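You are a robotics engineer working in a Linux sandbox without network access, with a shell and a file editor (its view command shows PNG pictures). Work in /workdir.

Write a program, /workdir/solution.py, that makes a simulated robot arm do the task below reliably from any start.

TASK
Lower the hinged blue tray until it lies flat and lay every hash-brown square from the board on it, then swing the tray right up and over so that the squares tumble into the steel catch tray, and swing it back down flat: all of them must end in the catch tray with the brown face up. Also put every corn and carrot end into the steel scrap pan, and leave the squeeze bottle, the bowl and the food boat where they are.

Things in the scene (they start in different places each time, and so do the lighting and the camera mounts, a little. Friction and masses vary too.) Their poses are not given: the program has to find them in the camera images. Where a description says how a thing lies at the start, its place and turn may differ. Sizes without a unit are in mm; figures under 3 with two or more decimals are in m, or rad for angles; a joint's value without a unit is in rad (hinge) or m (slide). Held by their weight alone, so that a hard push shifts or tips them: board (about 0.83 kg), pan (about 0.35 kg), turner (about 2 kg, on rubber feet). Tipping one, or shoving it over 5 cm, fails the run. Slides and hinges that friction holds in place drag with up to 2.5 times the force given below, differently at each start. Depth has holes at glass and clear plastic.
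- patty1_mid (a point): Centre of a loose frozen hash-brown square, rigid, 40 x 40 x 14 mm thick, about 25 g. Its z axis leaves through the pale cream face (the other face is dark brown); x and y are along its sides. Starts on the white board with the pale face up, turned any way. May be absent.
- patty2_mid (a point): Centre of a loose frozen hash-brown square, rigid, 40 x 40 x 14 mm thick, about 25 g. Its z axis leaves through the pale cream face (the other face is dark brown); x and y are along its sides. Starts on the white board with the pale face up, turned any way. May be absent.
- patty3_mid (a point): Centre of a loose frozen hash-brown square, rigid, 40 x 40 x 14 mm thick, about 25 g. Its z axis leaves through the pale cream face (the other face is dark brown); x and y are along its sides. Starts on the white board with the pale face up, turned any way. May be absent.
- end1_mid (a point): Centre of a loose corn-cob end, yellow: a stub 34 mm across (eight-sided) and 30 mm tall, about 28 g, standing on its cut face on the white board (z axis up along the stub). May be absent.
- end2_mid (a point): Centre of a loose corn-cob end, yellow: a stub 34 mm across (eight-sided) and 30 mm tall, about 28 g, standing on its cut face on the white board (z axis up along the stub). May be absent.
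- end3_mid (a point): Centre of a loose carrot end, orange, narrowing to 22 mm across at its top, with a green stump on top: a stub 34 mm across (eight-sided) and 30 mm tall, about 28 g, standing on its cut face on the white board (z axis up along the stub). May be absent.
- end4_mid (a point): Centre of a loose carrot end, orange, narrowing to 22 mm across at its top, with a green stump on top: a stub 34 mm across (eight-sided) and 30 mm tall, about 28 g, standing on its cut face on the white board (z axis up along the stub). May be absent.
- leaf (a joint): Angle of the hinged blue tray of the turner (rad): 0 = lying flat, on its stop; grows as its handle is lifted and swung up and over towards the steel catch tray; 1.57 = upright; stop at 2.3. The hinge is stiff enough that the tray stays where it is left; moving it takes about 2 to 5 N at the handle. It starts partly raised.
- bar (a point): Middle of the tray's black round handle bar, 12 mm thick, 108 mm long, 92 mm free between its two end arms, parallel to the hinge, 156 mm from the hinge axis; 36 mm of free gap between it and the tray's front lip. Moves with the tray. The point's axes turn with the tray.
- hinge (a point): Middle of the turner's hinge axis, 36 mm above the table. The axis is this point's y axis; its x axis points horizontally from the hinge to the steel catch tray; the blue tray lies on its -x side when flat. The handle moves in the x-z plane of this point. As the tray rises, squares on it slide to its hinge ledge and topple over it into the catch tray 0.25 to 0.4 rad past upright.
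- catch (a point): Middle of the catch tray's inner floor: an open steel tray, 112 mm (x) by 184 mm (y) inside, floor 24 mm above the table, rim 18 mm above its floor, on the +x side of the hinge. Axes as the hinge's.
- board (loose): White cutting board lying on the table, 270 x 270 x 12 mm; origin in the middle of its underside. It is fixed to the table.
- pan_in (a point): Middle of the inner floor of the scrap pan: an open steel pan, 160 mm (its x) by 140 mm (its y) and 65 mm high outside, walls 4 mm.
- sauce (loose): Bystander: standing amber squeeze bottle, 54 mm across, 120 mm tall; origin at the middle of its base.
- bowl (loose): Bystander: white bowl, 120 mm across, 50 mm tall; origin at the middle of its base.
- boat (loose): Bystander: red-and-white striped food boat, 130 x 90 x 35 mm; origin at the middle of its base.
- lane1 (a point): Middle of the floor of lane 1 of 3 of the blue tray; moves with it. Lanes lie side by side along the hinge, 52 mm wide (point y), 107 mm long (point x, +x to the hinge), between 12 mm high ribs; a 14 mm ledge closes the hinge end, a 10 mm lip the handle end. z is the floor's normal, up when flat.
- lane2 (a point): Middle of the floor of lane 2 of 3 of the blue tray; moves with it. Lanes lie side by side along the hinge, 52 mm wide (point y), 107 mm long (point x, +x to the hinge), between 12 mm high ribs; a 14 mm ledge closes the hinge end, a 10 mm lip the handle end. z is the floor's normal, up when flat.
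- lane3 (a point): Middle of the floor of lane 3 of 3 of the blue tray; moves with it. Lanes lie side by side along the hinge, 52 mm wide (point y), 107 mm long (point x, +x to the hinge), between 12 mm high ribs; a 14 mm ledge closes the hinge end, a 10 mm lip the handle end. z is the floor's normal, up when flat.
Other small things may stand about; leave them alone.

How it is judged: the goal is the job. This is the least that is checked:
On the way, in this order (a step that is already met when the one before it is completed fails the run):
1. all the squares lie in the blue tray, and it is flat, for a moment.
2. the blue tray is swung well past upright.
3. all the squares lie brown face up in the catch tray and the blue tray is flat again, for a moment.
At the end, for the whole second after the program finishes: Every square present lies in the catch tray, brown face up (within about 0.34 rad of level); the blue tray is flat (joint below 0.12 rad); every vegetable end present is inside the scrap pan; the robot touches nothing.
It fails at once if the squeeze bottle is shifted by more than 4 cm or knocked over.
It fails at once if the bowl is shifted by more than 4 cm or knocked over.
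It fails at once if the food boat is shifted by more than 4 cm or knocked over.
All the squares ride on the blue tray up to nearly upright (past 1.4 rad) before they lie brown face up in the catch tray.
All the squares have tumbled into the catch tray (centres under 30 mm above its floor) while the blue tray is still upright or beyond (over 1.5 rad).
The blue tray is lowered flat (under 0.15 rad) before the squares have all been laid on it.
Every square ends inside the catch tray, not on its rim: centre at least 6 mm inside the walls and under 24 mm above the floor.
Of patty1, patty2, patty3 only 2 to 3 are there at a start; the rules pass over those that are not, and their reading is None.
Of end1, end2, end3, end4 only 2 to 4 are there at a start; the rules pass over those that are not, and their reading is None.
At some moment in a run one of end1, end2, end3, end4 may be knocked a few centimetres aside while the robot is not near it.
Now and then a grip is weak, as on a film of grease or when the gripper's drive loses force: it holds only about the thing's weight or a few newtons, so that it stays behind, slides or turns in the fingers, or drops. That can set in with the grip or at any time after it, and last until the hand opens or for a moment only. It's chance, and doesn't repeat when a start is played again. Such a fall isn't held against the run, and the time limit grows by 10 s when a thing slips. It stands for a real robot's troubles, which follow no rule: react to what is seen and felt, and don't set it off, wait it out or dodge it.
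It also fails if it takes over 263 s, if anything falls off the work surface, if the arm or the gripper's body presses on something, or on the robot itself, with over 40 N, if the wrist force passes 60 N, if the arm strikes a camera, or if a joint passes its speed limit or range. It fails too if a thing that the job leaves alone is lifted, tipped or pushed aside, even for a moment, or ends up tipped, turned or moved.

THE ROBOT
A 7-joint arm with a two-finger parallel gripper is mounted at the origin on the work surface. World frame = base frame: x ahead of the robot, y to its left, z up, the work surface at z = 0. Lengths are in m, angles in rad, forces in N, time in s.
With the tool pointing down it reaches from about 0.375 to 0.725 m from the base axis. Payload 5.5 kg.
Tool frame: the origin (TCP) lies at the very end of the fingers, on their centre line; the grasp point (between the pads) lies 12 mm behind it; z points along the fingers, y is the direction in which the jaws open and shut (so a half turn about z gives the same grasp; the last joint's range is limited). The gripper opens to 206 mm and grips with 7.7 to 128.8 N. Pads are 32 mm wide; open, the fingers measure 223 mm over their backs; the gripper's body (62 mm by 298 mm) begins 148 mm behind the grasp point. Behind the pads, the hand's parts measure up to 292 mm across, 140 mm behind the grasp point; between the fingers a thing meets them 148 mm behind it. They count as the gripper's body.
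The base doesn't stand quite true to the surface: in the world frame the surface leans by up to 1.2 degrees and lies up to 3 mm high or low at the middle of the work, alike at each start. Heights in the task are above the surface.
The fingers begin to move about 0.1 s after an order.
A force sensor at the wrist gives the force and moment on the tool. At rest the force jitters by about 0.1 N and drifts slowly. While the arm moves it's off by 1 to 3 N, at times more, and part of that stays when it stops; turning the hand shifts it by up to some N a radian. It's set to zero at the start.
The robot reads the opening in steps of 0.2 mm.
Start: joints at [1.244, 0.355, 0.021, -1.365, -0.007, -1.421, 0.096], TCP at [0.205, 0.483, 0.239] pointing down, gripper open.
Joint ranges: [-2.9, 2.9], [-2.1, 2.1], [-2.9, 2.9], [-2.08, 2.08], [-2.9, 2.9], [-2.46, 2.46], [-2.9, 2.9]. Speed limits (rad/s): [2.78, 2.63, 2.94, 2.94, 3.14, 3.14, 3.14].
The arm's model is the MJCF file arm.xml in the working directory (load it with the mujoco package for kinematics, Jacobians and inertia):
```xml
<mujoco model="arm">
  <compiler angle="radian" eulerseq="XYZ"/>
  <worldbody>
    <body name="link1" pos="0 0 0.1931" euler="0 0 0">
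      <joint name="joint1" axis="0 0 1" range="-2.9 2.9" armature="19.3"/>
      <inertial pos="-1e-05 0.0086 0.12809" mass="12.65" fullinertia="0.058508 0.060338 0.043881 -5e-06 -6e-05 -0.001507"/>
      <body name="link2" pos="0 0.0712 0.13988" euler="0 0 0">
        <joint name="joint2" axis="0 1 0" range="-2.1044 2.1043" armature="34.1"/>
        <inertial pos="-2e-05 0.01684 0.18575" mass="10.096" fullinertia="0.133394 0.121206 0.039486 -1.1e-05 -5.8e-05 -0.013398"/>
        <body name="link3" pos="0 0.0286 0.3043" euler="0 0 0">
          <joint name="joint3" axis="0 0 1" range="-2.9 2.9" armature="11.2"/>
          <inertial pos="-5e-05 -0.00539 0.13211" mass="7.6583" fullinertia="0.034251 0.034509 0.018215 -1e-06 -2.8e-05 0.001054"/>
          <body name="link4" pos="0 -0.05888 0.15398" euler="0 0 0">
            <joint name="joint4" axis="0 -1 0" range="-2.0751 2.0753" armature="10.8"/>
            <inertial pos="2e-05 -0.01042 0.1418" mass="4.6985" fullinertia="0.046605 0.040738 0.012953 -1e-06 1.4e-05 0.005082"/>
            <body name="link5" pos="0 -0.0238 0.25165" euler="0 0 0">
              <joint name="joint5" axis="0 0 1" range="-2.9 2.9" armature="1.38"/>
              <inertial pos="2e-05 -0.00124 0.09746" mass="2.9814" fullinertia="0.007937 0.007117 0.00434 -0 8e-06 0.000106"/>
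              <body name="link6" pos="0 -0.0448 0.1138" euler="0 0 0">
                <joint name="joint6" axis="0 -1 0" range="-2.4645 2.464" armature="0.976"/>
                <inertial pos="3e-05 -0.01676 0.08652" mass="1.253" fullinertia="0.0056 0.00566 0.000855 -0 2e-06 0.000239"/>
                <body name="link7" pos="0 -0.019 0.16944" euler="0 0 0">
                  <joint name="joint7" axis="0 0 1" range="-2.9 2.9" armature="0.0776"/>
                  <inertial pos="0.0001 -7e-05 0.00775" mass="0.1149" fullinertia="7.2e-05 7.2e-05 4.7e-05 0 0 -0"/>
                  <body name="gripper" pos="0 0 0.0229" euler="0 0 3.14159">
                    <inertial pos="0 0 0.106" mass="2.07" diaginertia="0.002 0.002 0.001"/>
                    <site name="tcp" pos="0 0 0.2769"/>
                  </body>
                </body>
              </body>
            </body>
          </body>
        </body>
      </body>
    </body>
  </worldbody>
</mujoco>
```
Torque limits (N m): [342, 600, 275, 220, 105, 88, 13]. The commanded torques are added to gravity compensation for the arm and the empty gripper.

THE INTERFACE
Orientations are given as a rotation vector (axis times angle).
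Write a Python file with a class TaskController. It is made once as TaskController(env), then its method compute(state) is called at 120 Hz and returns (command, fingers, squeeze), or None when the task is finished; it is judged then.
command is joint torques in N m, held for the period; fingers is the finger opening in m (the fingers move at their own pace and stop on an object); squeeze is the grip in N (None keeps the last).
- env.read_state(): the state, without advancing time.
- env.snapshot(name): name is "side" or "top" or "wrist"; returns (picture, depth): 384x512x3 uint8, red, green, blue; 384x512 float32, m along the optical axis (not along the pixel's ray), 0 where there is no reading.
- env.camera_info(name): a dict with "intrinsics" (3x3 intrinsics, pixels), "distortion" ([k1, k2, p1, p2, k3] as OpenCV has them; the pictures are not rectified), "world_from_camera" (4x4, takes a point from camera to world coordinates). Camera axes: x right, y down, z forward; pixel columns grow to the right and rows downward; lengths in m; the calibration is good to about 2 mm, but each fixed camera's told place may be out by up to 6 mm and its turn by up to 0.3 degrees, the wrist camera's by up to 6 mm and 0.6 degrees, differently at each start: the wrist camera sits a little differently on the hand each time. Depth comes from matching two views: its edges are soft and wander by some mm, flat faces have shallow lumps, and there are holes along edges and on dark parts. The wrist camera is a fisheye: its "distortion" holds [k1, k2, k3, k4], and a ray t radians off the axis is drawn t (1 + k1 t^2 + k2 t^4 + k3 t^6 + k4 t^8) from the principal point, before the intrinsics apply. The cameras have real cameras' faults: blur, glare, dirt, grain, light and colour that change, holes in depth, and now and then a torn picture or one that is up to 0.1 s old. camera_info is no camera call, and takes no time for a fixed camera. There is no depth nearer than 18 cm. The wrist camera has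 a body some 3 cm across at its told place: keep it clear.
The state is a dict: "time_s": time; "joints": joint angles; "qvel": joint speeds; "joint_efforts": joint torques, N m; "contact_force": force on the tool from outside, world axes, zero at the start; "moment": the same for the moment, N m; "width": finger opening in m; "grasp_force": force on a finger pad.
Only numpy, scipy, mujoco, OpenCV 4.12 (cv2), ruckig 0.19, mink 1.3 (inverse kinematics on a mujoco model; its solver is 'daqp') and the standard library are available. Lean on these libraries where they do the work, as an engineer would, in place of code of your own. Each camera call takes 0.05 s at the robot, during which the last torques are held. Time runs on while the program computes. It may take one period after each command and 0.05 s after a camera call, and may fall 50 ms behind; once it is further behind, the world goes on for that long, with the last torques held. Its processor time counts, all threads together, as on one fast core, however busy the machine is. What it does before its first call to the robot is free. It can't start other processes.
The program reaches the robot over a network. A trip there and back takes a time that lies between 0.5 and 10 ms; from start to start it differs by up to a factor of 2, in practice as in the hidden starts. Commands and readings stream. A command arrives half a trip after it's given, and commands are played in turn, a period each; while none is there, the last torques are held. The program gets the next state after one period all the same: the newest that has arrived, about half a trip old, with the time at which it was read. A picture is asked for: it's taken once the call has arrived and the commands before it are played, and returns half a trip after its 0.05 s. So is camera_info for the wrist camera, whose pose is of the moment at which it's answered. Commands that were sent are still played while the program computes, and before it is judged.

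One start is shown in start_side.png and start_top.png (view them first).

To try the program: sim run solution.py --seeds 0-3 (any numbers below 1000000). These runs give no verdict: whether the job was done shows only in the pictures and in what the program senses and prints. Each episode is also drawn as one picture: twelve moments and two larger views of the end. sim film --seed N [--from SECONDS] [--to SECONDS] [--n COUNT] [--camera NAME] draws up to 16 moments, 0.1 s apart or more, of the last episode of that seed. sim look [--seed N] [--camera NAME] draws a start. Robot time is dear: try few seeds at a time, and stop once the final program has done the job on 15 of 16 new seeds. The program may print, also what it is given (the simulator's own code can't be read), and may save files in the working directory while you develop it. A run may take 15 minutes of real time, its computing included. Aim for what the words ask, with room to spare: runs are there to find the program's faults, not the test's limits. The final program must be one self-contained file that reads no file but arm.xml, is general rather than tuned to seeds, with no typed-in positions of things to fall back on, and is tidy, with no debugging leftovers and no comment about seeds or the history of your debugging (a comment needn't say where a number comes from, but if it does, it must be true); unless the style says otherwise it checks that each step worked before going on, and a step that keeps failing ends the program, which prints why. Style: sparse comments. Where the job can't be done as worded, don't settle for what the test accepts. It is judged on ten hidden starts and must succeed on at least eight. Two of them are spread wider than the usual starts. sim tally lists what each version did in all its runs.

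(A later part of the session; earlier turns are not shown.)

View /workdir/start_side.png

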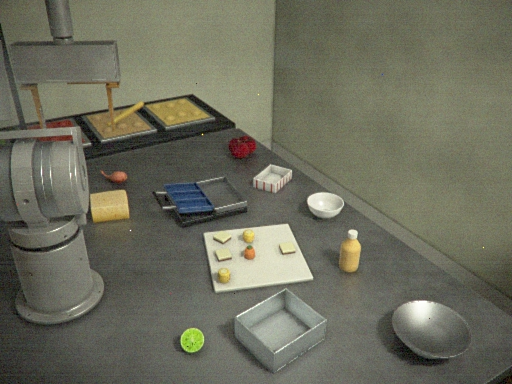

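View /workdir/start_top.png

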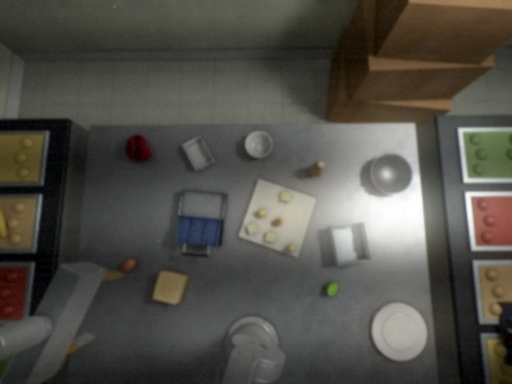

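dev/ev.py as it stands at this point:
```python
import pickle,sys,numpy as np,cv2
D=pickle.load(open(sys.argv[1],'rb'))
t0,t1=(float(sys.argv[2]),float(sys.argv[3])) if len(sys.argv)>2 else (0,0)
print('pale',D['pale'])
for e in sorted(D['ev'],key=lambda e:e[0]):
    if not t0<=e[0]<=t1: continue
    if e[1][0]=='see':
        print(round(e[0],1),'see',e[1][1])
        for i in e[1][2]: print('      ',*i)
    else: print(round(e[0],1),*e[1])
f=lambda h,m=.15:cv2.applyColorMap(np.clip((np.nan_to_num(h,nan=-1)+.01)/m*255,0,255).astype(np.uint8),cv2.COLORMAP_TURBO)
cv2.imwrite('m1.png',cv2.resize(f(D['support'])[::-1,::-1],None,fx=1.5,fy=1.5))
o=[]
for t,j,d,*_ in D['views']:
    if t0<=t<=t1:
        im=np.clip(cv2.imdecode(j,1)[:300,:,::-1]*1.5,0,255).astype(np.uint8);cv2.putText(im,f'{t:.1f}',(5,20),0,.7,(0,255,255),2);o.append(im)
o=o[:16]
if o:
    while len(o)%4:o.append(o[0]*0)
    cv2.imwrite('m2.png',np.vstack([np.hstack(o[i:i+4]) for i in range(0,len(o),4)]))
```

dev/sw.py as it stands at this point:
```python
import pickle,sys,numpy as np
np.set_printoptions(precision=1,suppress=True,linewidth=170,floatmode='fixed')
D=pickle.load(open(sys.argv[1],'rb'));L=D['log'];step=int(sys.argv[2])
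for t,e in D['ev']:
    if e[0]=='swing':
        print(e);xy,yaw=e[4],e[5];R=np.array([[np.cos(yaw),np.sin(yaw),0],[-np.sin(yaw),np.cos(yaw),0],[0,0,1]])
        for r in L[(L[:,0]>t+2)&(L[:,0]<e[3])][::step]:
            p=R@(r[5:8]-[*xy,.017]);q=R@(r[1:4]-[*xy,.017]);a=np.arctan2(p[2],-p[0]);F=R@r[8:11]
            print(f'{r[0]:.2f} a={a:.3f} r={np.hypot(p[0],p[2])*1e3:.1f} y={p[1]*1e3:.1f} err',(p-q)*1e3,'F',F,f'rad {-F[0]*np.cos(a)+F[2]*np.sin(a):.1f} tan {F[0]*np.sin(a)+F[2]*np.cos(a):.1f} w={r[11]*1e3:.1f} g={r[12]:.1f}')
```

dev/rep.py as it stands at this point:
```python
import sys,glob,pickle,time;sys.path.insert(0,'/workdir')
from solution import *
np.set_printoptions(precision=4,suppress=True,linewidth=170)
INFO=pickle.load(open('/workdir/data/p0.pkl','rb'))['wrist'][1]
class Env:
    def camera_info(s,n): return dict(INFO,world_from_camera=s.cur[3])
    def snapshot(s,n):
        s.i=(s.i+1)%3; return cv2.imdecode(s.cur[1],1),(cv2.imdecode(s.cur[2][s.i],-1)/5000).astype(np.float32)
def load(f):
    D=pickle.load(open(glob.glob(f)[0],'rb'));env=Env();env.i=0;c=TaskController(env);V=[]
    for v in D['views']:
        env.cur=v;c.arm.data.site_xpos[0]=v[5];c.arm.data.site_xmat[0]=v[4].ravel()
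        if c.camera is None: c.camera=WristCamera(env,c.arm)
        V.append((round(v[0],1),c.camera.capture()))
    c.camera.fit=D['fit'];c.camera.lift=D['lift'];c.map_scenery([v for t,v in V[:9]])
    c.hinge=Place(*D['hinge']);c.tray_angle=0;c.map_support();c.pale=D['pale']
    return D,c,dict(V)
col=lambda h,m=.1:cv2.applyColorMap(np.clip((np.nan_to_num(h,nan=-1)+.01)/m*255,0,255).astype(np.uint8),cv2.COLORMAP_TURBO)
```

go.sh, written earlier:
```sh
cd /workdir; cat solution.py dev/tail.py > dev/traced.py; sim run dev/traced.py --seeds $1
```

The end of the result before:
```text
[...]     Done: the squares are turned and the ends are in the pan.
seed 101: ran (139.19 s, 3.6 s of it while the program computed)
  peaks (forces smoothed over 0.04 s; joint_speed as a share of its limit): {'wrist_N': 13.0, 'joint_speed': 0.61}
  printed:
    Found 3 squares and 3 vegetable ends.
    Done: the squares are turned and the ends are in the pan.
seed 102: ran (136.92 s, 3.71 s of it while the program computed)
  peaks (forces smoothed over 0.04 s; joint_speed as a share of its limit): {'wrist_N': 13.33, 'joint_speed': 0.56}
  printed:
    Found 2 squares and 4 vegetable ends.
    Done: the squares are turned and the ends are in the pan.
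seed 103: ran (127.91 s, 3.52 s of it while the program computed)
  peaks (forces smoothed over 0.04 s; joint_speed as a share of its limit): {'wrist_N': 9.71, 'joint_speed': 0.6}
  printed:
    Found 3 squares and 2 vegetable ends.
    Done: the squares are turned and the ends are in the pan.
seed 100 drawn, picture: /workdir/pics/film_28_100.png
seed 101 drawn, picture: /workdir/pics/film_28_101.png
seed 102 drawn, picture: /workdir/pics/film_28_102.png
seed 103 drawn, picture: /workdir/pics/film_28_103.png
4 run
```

```bash
cd /workdir; cat > dev/ends.py <<'E'
import sys,glob,cv2,numpy as np
o=[]
for s in sys.argv[1:]:
    im=cv2.imread(sorted(glob.glob(f'pics/film_*_{s}.png'))[-1])
    a=cv2.resize(im[50:215,60:280],(600,450),interpolation=cv2.INTER_CUBIC);b=cv2.resize(im[500:665,960:1180],(600,450),interpolation=cv2.INTER_CUBIC)
    c=cv2.resize(im[800:1025,720:1090],(740,450),interpolation=cv2.INTER_CUBIC)
    o.append(cv2.putText(np.hstack([a,b,c]),s,(5,30),0,1,(0,255,255),2))
cv2.imwrite('m1.png',np.vstack(o))
E
python dev/ends.py 100 101 102 103; sim run solution.py --seeds 104-107
```

View /workdir/m1.png

```text
seed 104: ran (140.75 s, 3.92 s of it while the program computed)
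  peaks (forces smoothed over 0.04 s; joint_speed as a share of its limit): {'wrist_N': 12.16, 'joint_speed': 0.62}
  printed:
    Found 3 squares and 3 vegetable ends.
    Done: the squares are turned and the ends are in the pan.
seed 105: ran (113.12 s, 3.14 s of it while the program computed)
  peaks (forces smoothed over 0.04 s; joint_speed as a share of its limit): {'wrist_N': 14.17, 'joint_speed': 0.71}
  printed:
    Found 2 squares and 2 vegetable ends.
    Done: the squares are turned and the ends are in the pan.
seed 106: ran (135.97 s, 3.52 s of it while the program computed)
  peaks (forces smoothed over 0.04 s; joint_speed as a share of its limit): {'wrist_N': 14.03, 'joint_speed': 0.69}
  printed:
    Found 2 squares and 4 vegetable ends.
    Done: the squares are turned and the ends are in the pan.
seed 107: ran (148.61 s, 3.93 s of it while the program computed)
  peaks (forces smoothed over 0.04 s; joint_speed as a share of its limit): {'wrist_N': 13.26, 'joint_speed': 0.64}
  printed:
    Found 3 squares and 3 vegetable ends.
    Stopped: not all the vegetable ends can be seen in the pan.
seed 104 drawn, picture: /workdir/pics/film_32_104.png
seed 105 drawn, picture: /workdir/pics/film_32_105.png
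seed 106 drawn, picture: /workdir/pics/film_32_106.png
seed 107 drawn, picture: /workdir/pics/film_32_107.png
4 run
```

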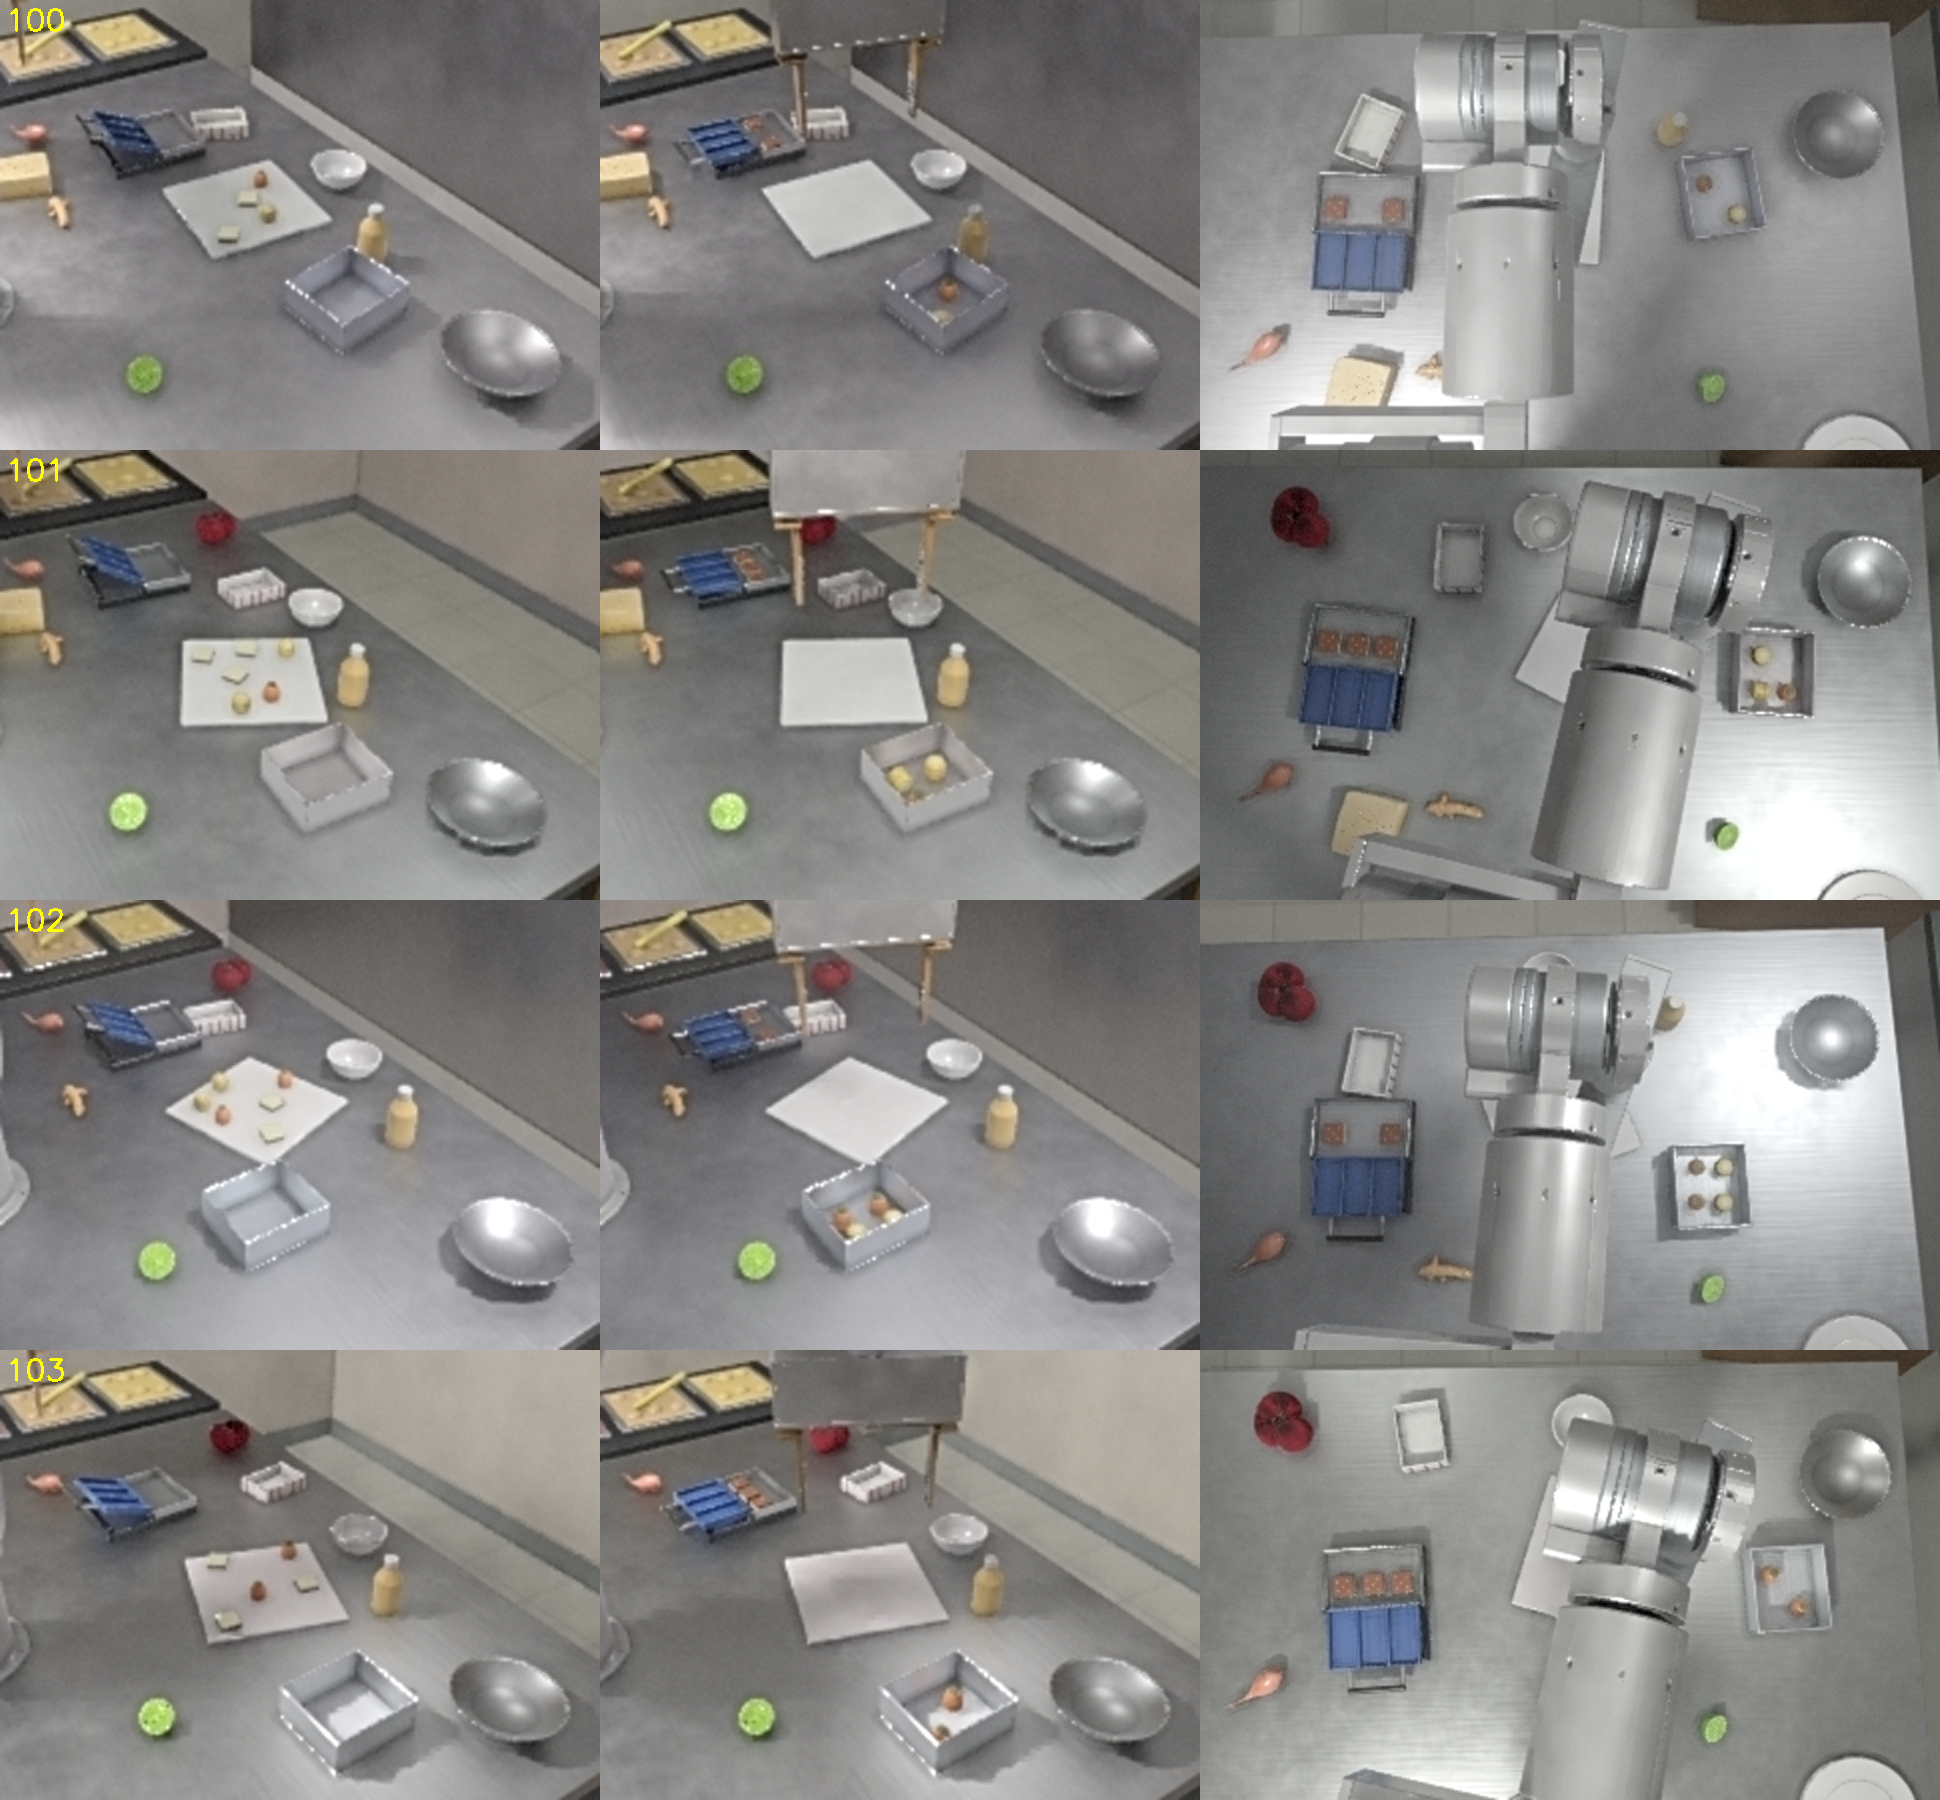

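```bash
cd /workdir; python dev/ends.py 104 105 106 107
```

View /workdir/m1.png

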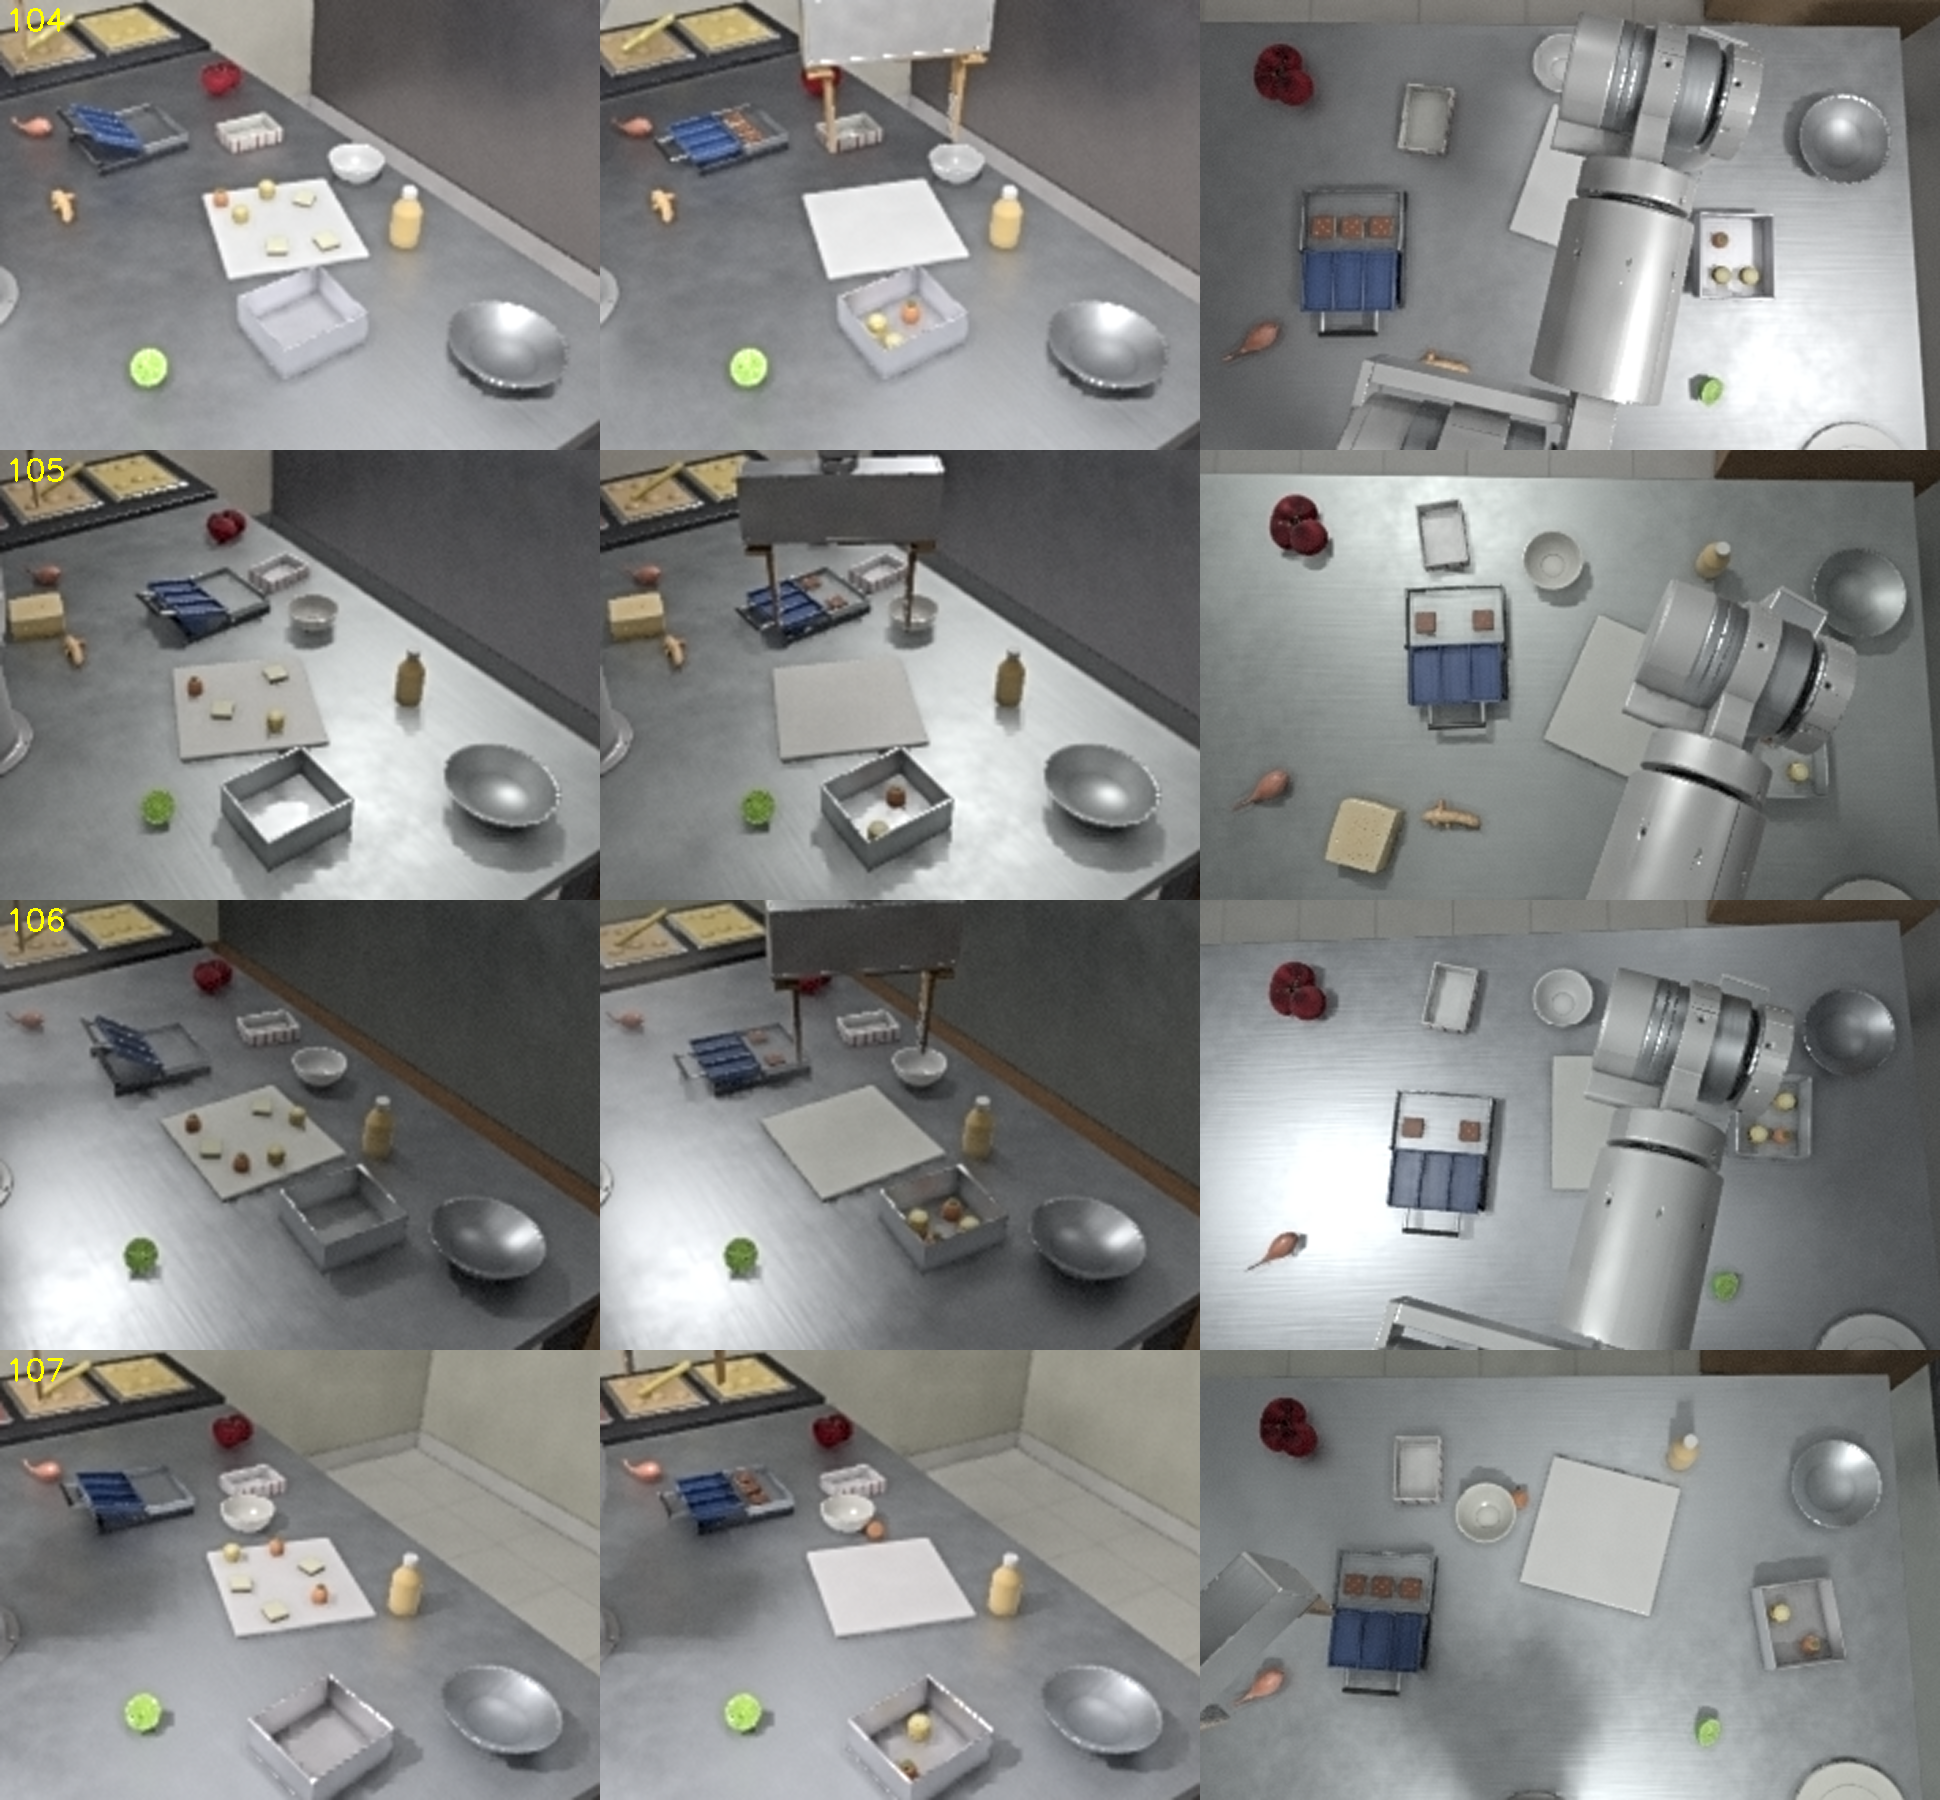

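```bash
cd /workdir; bash dev/go.sh 107 | grep -v '] turner'; cp $(ls -t data/r_*|head -1) data/k107.pkl;  python dev/ev.py data/k107.pkl 36 80 | cut -c1-140
```

View /workdir/m2.png

```text
seed 107: ran (155.82 s, 3.67 s of it while the program computed)
  peaks (forces smoothed over 0.04 s; joint_speed as a share of its limit): {'wrist_N': 24.53, 'joint_speed': 0.64}
  printed:
    [  14.6] Found 3 squares and 3 vegetable ends.
    [  21.9] fit [-0.0049 -0.0016  0.0336  0.0001 -0.0001 -0.0175 -0.002   0.0015] lift -0.001 board [ 0.5978 -0.129 ] pan [ 0.4172 -0.5127]
    [ 116.1] HIGH FORCE [-36.4846  13.326   15.0704] [0.2979 0.3159 0.017  1.4782]
    [ 119.9] The tray stands at 0.00 rad; gripping it again.
    [ 153.8] Stopped: not all the vegetable ends can be seen in the pan.
    /workdir/data/r_20683_20126.pkl
seed 107 drawn, picture: /workdir/pics/film_33_107.png
1 run
pale [112. 123. 112.]
36.2 turner [0.45451671 0.30104207] 6.1905 -0.001 0.96
37.9 see vegetable end
       [ 0.5462 -0.0174] 0.61 0.012 0.0416 [111. 113.  72.] False False 234 [ 0.1207 -0.3086]
       [ 0.6417 -0.0406] 0.02 0.012 0.0437 [70. 65. 46.] False False 141 [ 0.218  -0.3229]
37.9 transfer vegetable end [ 0.54617094 -0.0174188 ] [ 0.44797143 -0.48293159] 48.6667
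50.3 see vegetable end
       [ 0.6307 -0.2145] 0.41 0.012 0.0432 [72. 67. 48.] False False 159 [ 0.2231 -0.497 ]
50.3 transfer vegetable end [ 0.6307044  -0.21447799] [ 0.38646686 -0.54247307] 59.9833
62.2 see vegetable end
64.4 see vegetable end
       [ 0.3842 -0.541 ] 0.24 0.004 0.036 [80.  72.  52.5] False False 135 [ 0.0078 -0.8449]
       [ 0.4468 -0.4846] 0.46 0.004 0.0343 [94.5 99.  66. ] False False 215 [ 0.065 -0.783]
66.3 see vegetable end
74.1 see vegetable end
       [ 0.4385 -0.4796] 1.13 0.004 0.0334 [112. 113.  75.] False False 91 [ 0.0563 -0.7788]
78.5 turner [0.45484675 0.30106706] 6.1866 -0.007 0.97
78.5 see square
```

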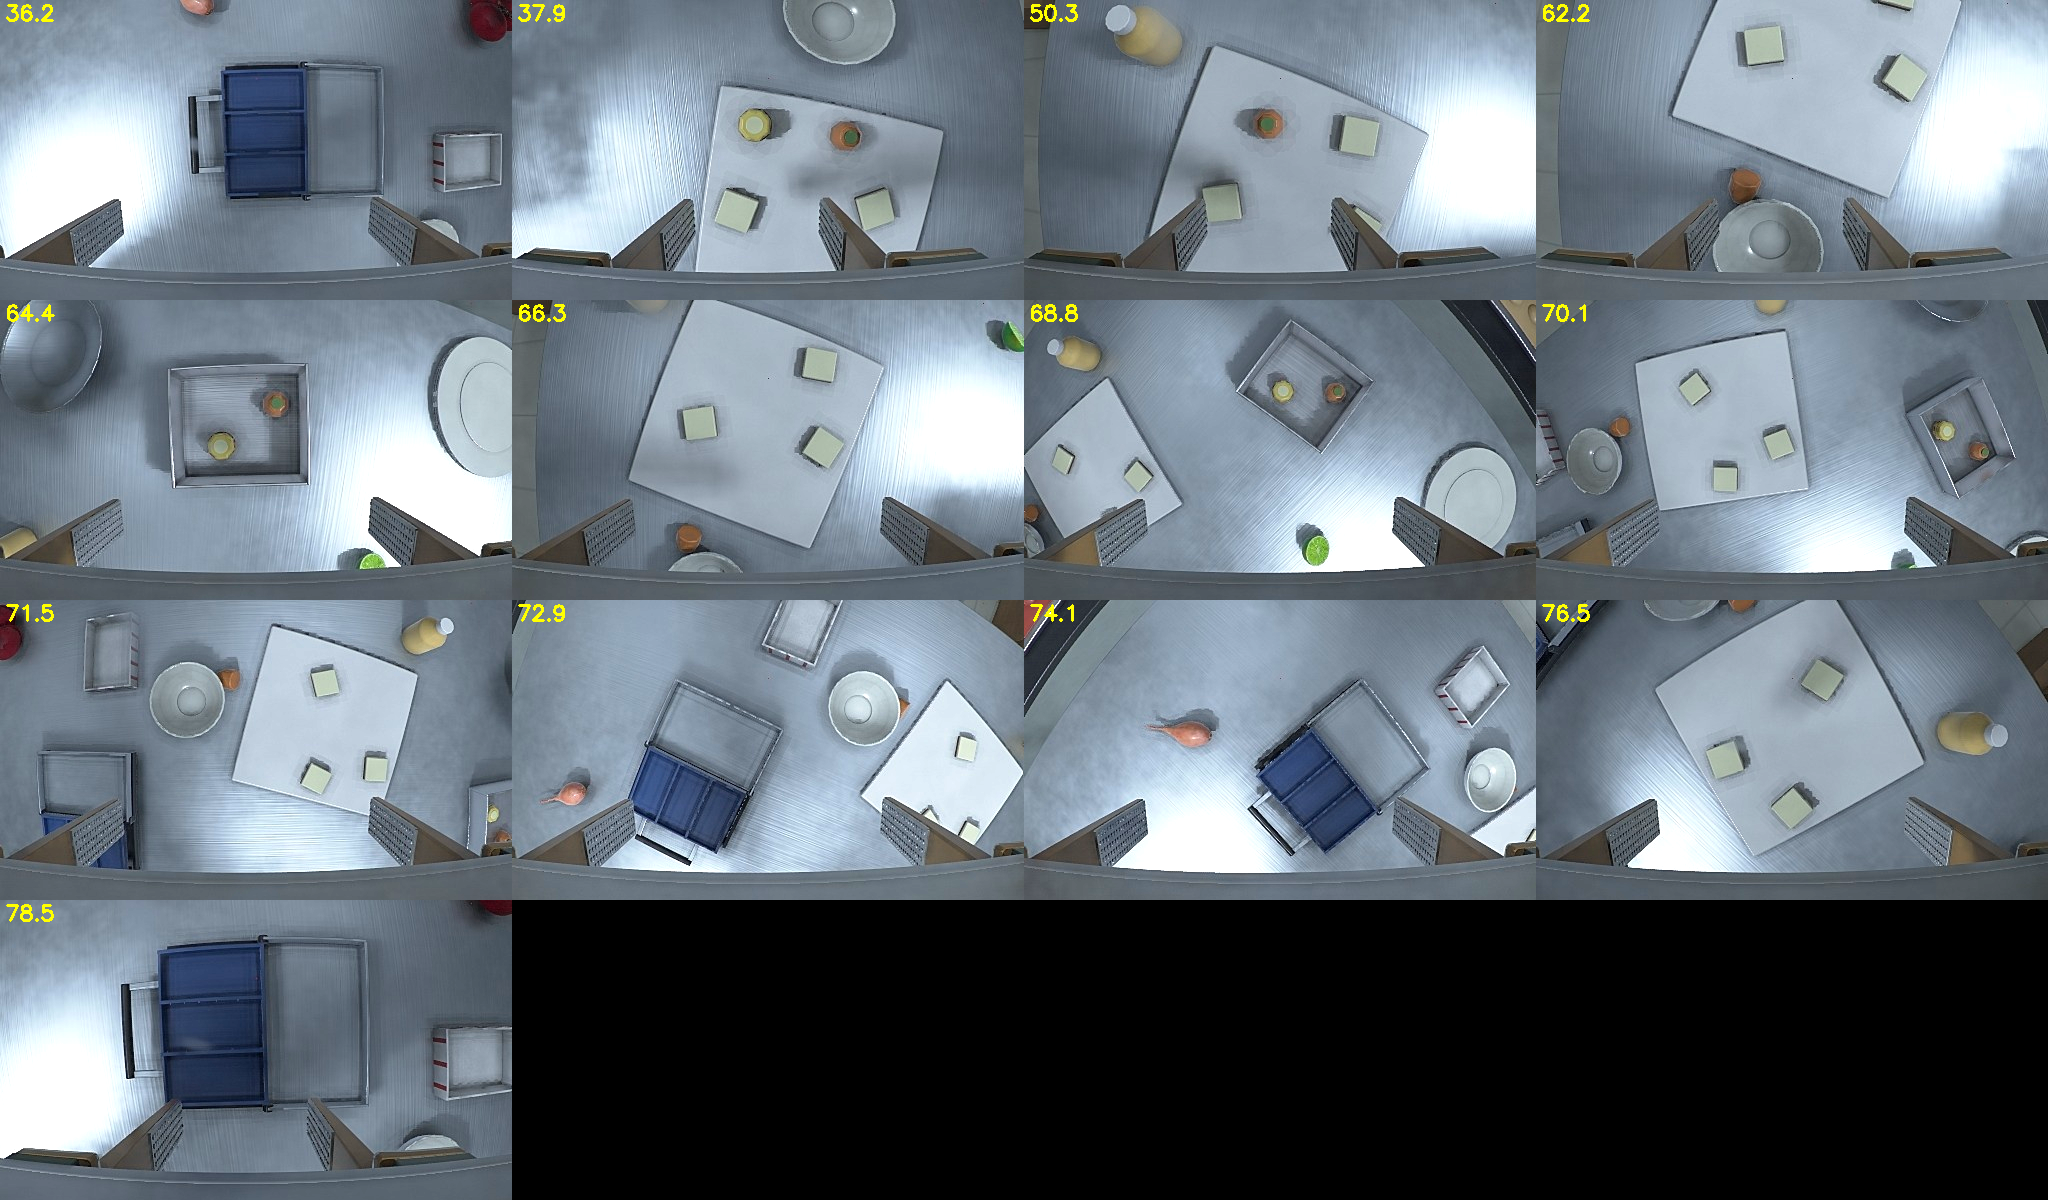

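```bash
cd /workdir; python dev/sw.py data/k107.pkl 3 | awk '$1>115.6 && $1<116.5'; cat > dev/cal.py <<'E'
import sys;sys.path.insert(0,'dev')
from rep import *
import multiprocessing as mp
def one(f):
    D,c,V=load(f);vs=list(V.values())[:9];cam=c.camera;out=[f[5:12],D['fit'][:5].round(4)]
    cam.fit=np.zeros(8);cam.lift=0;cam.calibrate(vs[:5]);c.map_scenery(vs[:5])
    for use in (vs[5:],vs[5:]+vs[1:4]):
        f0=cam.fit.copy();L=c.landmarks(use);cam.calibrate(vs,L)
        r=np.concatenate([(lambda s:s-s.mean(0))(np.array([cam.to_table(*x)[:2] for x in g])) for g in L])
        out+=[cam.fit[:5].round(4),len(L),len(r),round(float(np.sqrt((r**2).mean()))*1e3,2)];cam.fit=f0
    return out
fs=['data/k107.pkl']+[glob.glob(f'data/r_{k}*')[0] for k in ('15083','15553','19273','15822','15830','15845','16535','16553','16996','16596','16628')]
with mp.Pool(4) as p:
    for r in p.imap(one,fs): print(*r)
E
OMP_NUM_THREADS=1 OPENBLAS_NUM_THREADS=1 python dev/cal.py
```

```text
115.62 a=-0.000 r=156.6 y=0.5 err [-0.6  0.5 -0.0] F [ 0.5  0.2 -0.1] rad -0.5 tan -0.1 w=34.0 g=0.0
115.64 a=-0.000 r=156.6 y=0.5 err [-0.6  0.5 -0.0] F [ 0.4  0.3 -0.1] rad -0.4 tan -0.1 w=34.0 g=0.0
115.67 a=0.000 r=156.6 y=0.5 err [-0.6  0.5  0.0] F [ 0.4  0.1 -0.1] rad -0.4 tan -0.1 w=34.0 g=0.0
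115.69 a=0.000 r=156.6 y=0.5 err [-0.6  0.5  0.0] F [0.5 0.2 0.0] rad -0.5 tan 0.0 w=34.0 g=0.0
115.72 a=-0.000 r=156.6 y=0.5 err [-0.6  0.5 -0.0] F [ 0.6  0.4 -0.0] rad -0.6 tan -0.0 w=34.0 g=0.0
115.74 a=-0.000 r=156.6 y=0.5 err [-0.6  0.5 -0.0] F [ 0.6  0.2 -0.1] rad -0.6 tan -0.1 w=34.0 g=0.0
115.77 a=-0.000 r=156.6 y=0.5 err [-0.5  0.5 -0.0] F [0.5 0.1 0.1] rad -0.5 tan 0.1 w=34.0 g=0.0
115.79 a=-0.000 r=156.6 y=0.5 err [-0.5  0.5 -0.0] F [ 0.6  0.1 -0.0] rad -0.6 tan -0.0 w=34.0 g=0.0
115.82 a=-0.000 r=156.6 y=0.5 err [-0.5  0.5 -0.0] F [0.5 0.1 0.1] rad -0.5 tan 0.1 w=32.2 g=0.0
115.84 a=0.000 r=156.6 y=0.5 err [-0.4  0.5  0.0] F [ 0.5  0.2 -0.1] rad -0.5 tan -0.1 w=28.4 g=0.0
115.87 a=0.000 r=156.6 y=0.5 err [-0.4  0.5  0.0] F [ 0.7  0.2 -0.1] rad -0.7 tan -0.1 w=23.7 g=0.0
115.89 a=-0.000 r=156.6 y=0.5 err [-0.4  0.5 -0.0] F [ 0.4  0.1 -0.2] rad -0.4 tan -0.2 w=18.2 g=0.0
115.92 a=0.000 r=156.4 y=0.6 err [-0.3  0.6  0.0] F [23.2 -0.1 -7.3] rad -23.2 tan -7.3 w=12.4 g=13.1
115.94 a=0.000 r=156.4 y=0.5 err [-0.1  0.5  0.0] F [-10.3   5.1   2.6] rad 10.3 tan 2.6 w=11.6 g=20.0
115.97 a=0.000 r=156.3 y=0.4 err [0.2 0.3 0.0] F [12.6  0.3 -1.0] rad -12.6 tan -1.0 w=11.6 g=20.0
115.99 a=-0.000 r=156.4 y=0.4 err [-0.0  0.3 -0.1] F [-8.7  5.0  5.2] rad 8.7 tan 5.2 w=11.6 g=20.0
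116.02 a=-0.000 r=156.2 y=0.2 err [ 0.8  0.0 -0.1] F [8.7 0.4 3.9] rad -8.7 tan 3.9 w=11.6 g=20.0
116.04 a=-0.001 r=156.5 y=0.3 err [ 0.1  0.1 -0.1] F [-7.1  4.2  8.2] rad 7.0 tan 8.2 w=11.6 g=20.0
116.07 a=-0.001 r=156.0 y=0.1 err [ 1.6 -0.2 -0.2] F [3.8 1.5 6.0] rad -3.8 tan 6.0 w=11.6 g=20.0
116.09 a=-0.001 r=156.8 y=0.3 err [ 0.1  0.0 -0.1] F [9.6 0.4 6.6] rad -9.6 tan 6.5 w=11.6 g=19.9
116.12 a=-0.001 r=156.4 y=0.1 err [0.0 0.0 0.0] F [-12.2  10.1   7.9] rad 12.2 tan 7.9 w=11.6 g=19.7
116.14 a=-0.001 r=156.6 y=0.2 err [-0.2  0.0 -0.0] F [-7.2  4.8 14.9] rad 7.2 tan 14.9 w=11.6 g=20.1
116.17 a=-0.001 r=156.6 y=-0.2 err [-0.2 -0.3  0.0] F [-5.2  0.3 14.4] rad 5.2 tan 14.4 w=11.6 g=20.0
116.19 a=-0.001 r=156.5 y=-0.2 err [-0.1 -0.3  0.0] F [-10.3   3.8  10.1] rad 10.3 tan 10.1 w=11.6 g=20.0
116.22 a=-0.001 r=156.4 y=-0.2 err [-0.0 -0.4 -0.0] F [-9.5  4.4 10.6] rad 9.5 tan 10.6 w=11.6 g=20.0
116.24 a=-0.001 r=156.4 y=-0.3 err [ 0.0 -0.5 -0.0] F [ 1.3  0.9 -0.9] rad -1.3 tan -0.9 w=12.6 g=0.1
116.27 a=-0.001 r=156.3 y=-0.3 err [ 0.1 -0.5  0.0] F [-0.4  0.7  0.0] rad 0.4 tan 0.0 w=15.8 g=0.0
116.29 a=-0.001 r=156.3 y=-0.4 err [ 0.1 -0.5 -0.0] F [ 0.5 -0.4  0.3] rad -0.5 tan 0.3 w=20.4 g=0.0
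116.32 a=-0.001 r=156.3 y=-0.4 err [ 0.2 -0.5 -0.0] F [0.1 0.6 0.1] rad -0.1 tan 0.1 w=24.4 g=0.0
116.34 a=-0.001 r=156.2 y=-0.4 err [ 0.2 -0.5 -0.0] F [ 0.4 -0.1 -0.1] rad -0.4 tan -0.1 w=26.6 g=0.0
116.37 a=-0.001 r=156.2 y=-0.4 err [ 0.2 -0.6  0.0] F [ 0.5  0.4 -0.0] rad -0.5 tan -0.0 w=28.0 g=0.0
116.39 a=-0.001 r=156.2 y=-0.4 err [ 0.2 -0.6 -0.0] F [ 0.2  0.3 -0.1] rad -0.2 tan -0.1 w=28.8 g=0.0
k107.pk [-0.0049 -0.0016  0.0336  0.0001 -0.0001] [-0.0049 -0.0012  0.0316  0.0002 -0.0001] 6 24 0.46 [-0.005   0.0037  0.0072  0.0003 -0.0005] 6 39 0.97
r_15083 [ 0.0004 -0.0033 -0.0049  0.0045  0.0005] [ 0.0004 -0.0031 -0.006   0.0045  0.0005] 7 28 0.44 [ 0.0004 -0.0036 -0.0037  0.0045  0.0006] 7 45 0.58
r_15553 [ 0.0036  0.0045  0.0023 -0.0007  0.0004] [ 0.0035  0.0048  0.0006 -0.0006  0.0004] 5 20 0.56 [ 0.0035  0.0044  0.0025 -0.0007  0.0003] 5 33 0.66
r_19273 [ 0.0037  0.0045  0.0019 -0.0006  0.0005] [ 0.0036  0.0049  0.0002 -0.0006  0.0004] 5 20 0.5 [ 0.0036  0.0045  0.0022 -0.0007  0.0003] 5 33 0.66
r_15822 [ 0.0036  0.0023  0.0052 -0.0001 -0.001 ] [ 0.0037  0.0019  0.0074 -0.0003 -0.0008] 4 16 0.36 [ 0.0037  0.0024  0.0046 -0.0003 -0.0009] 4 26 0.59
r_15830 [ 0.0036  0.001   0.0049 -0.002   0.001 ] [ 0.0035  0.0008  0.0058 -0.002   0.001 ] 5 20 0.56 [ 0.0035  0.0005  0.0071 -0.0021  0.0011] 5 30 0.83
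r_15845 [ 0.0067 -0.0023  0.0004 -0.0006  0.0033] [ 0.0065 -0.0022 -0.0002 -0.0005  0.0032] 5 20 0.43 [ 0.0066 -0.0032  0.0052 -0.0006  0.0033] 5 34 0.68
r_16535 [ 0.0026 -0.0084 -0.      0.0041  0.0007] [ 0.0026 -0.0084  0.      0.0041  0.0006] 4 16 0.36 [ 0.0026 -0.0079 -0.0024  0.0041  0.0006] 4 26 0.52
r_16553 [-0.0057 -0.0044  0.0129  0.0005 -0.0004] [-0.0058 -0.0053  0.0173  0.0005 -0.0003] 4 16 0.41 [-0.006  -0.0023  0.003   0.0005 -0.0006] 4 27 0.62
r_16996 [-0.0058 -0.0031  0.007   0.0007 -0.0005] [-0.0058 -0.0042  0.0124  0.0007 -0.0005] 4 16 0.4 [-0.0059 -0.0022  0.0029  0.0006 -0.0007] 4 27 0.62
r_16596 [ 0.0021 -0.0053  0.0028  0.0012  0.0038] [ 0.0021 -0.0052  0.002   0.0013  0.0038] 6 24 0.39 [ 0.002  -0.004  -0.0041  0.0013  0.0036] 6 37 0.63
r_16628 [0.0006 0.0043 0.004  0.0031 0.0045] [0.0006 0.0044 0.0033 0.0031 0.0045] 6 24 0.45 [0.0006 0.0041 0.0049 0.0031 0.0045] 6 39 0.79
```

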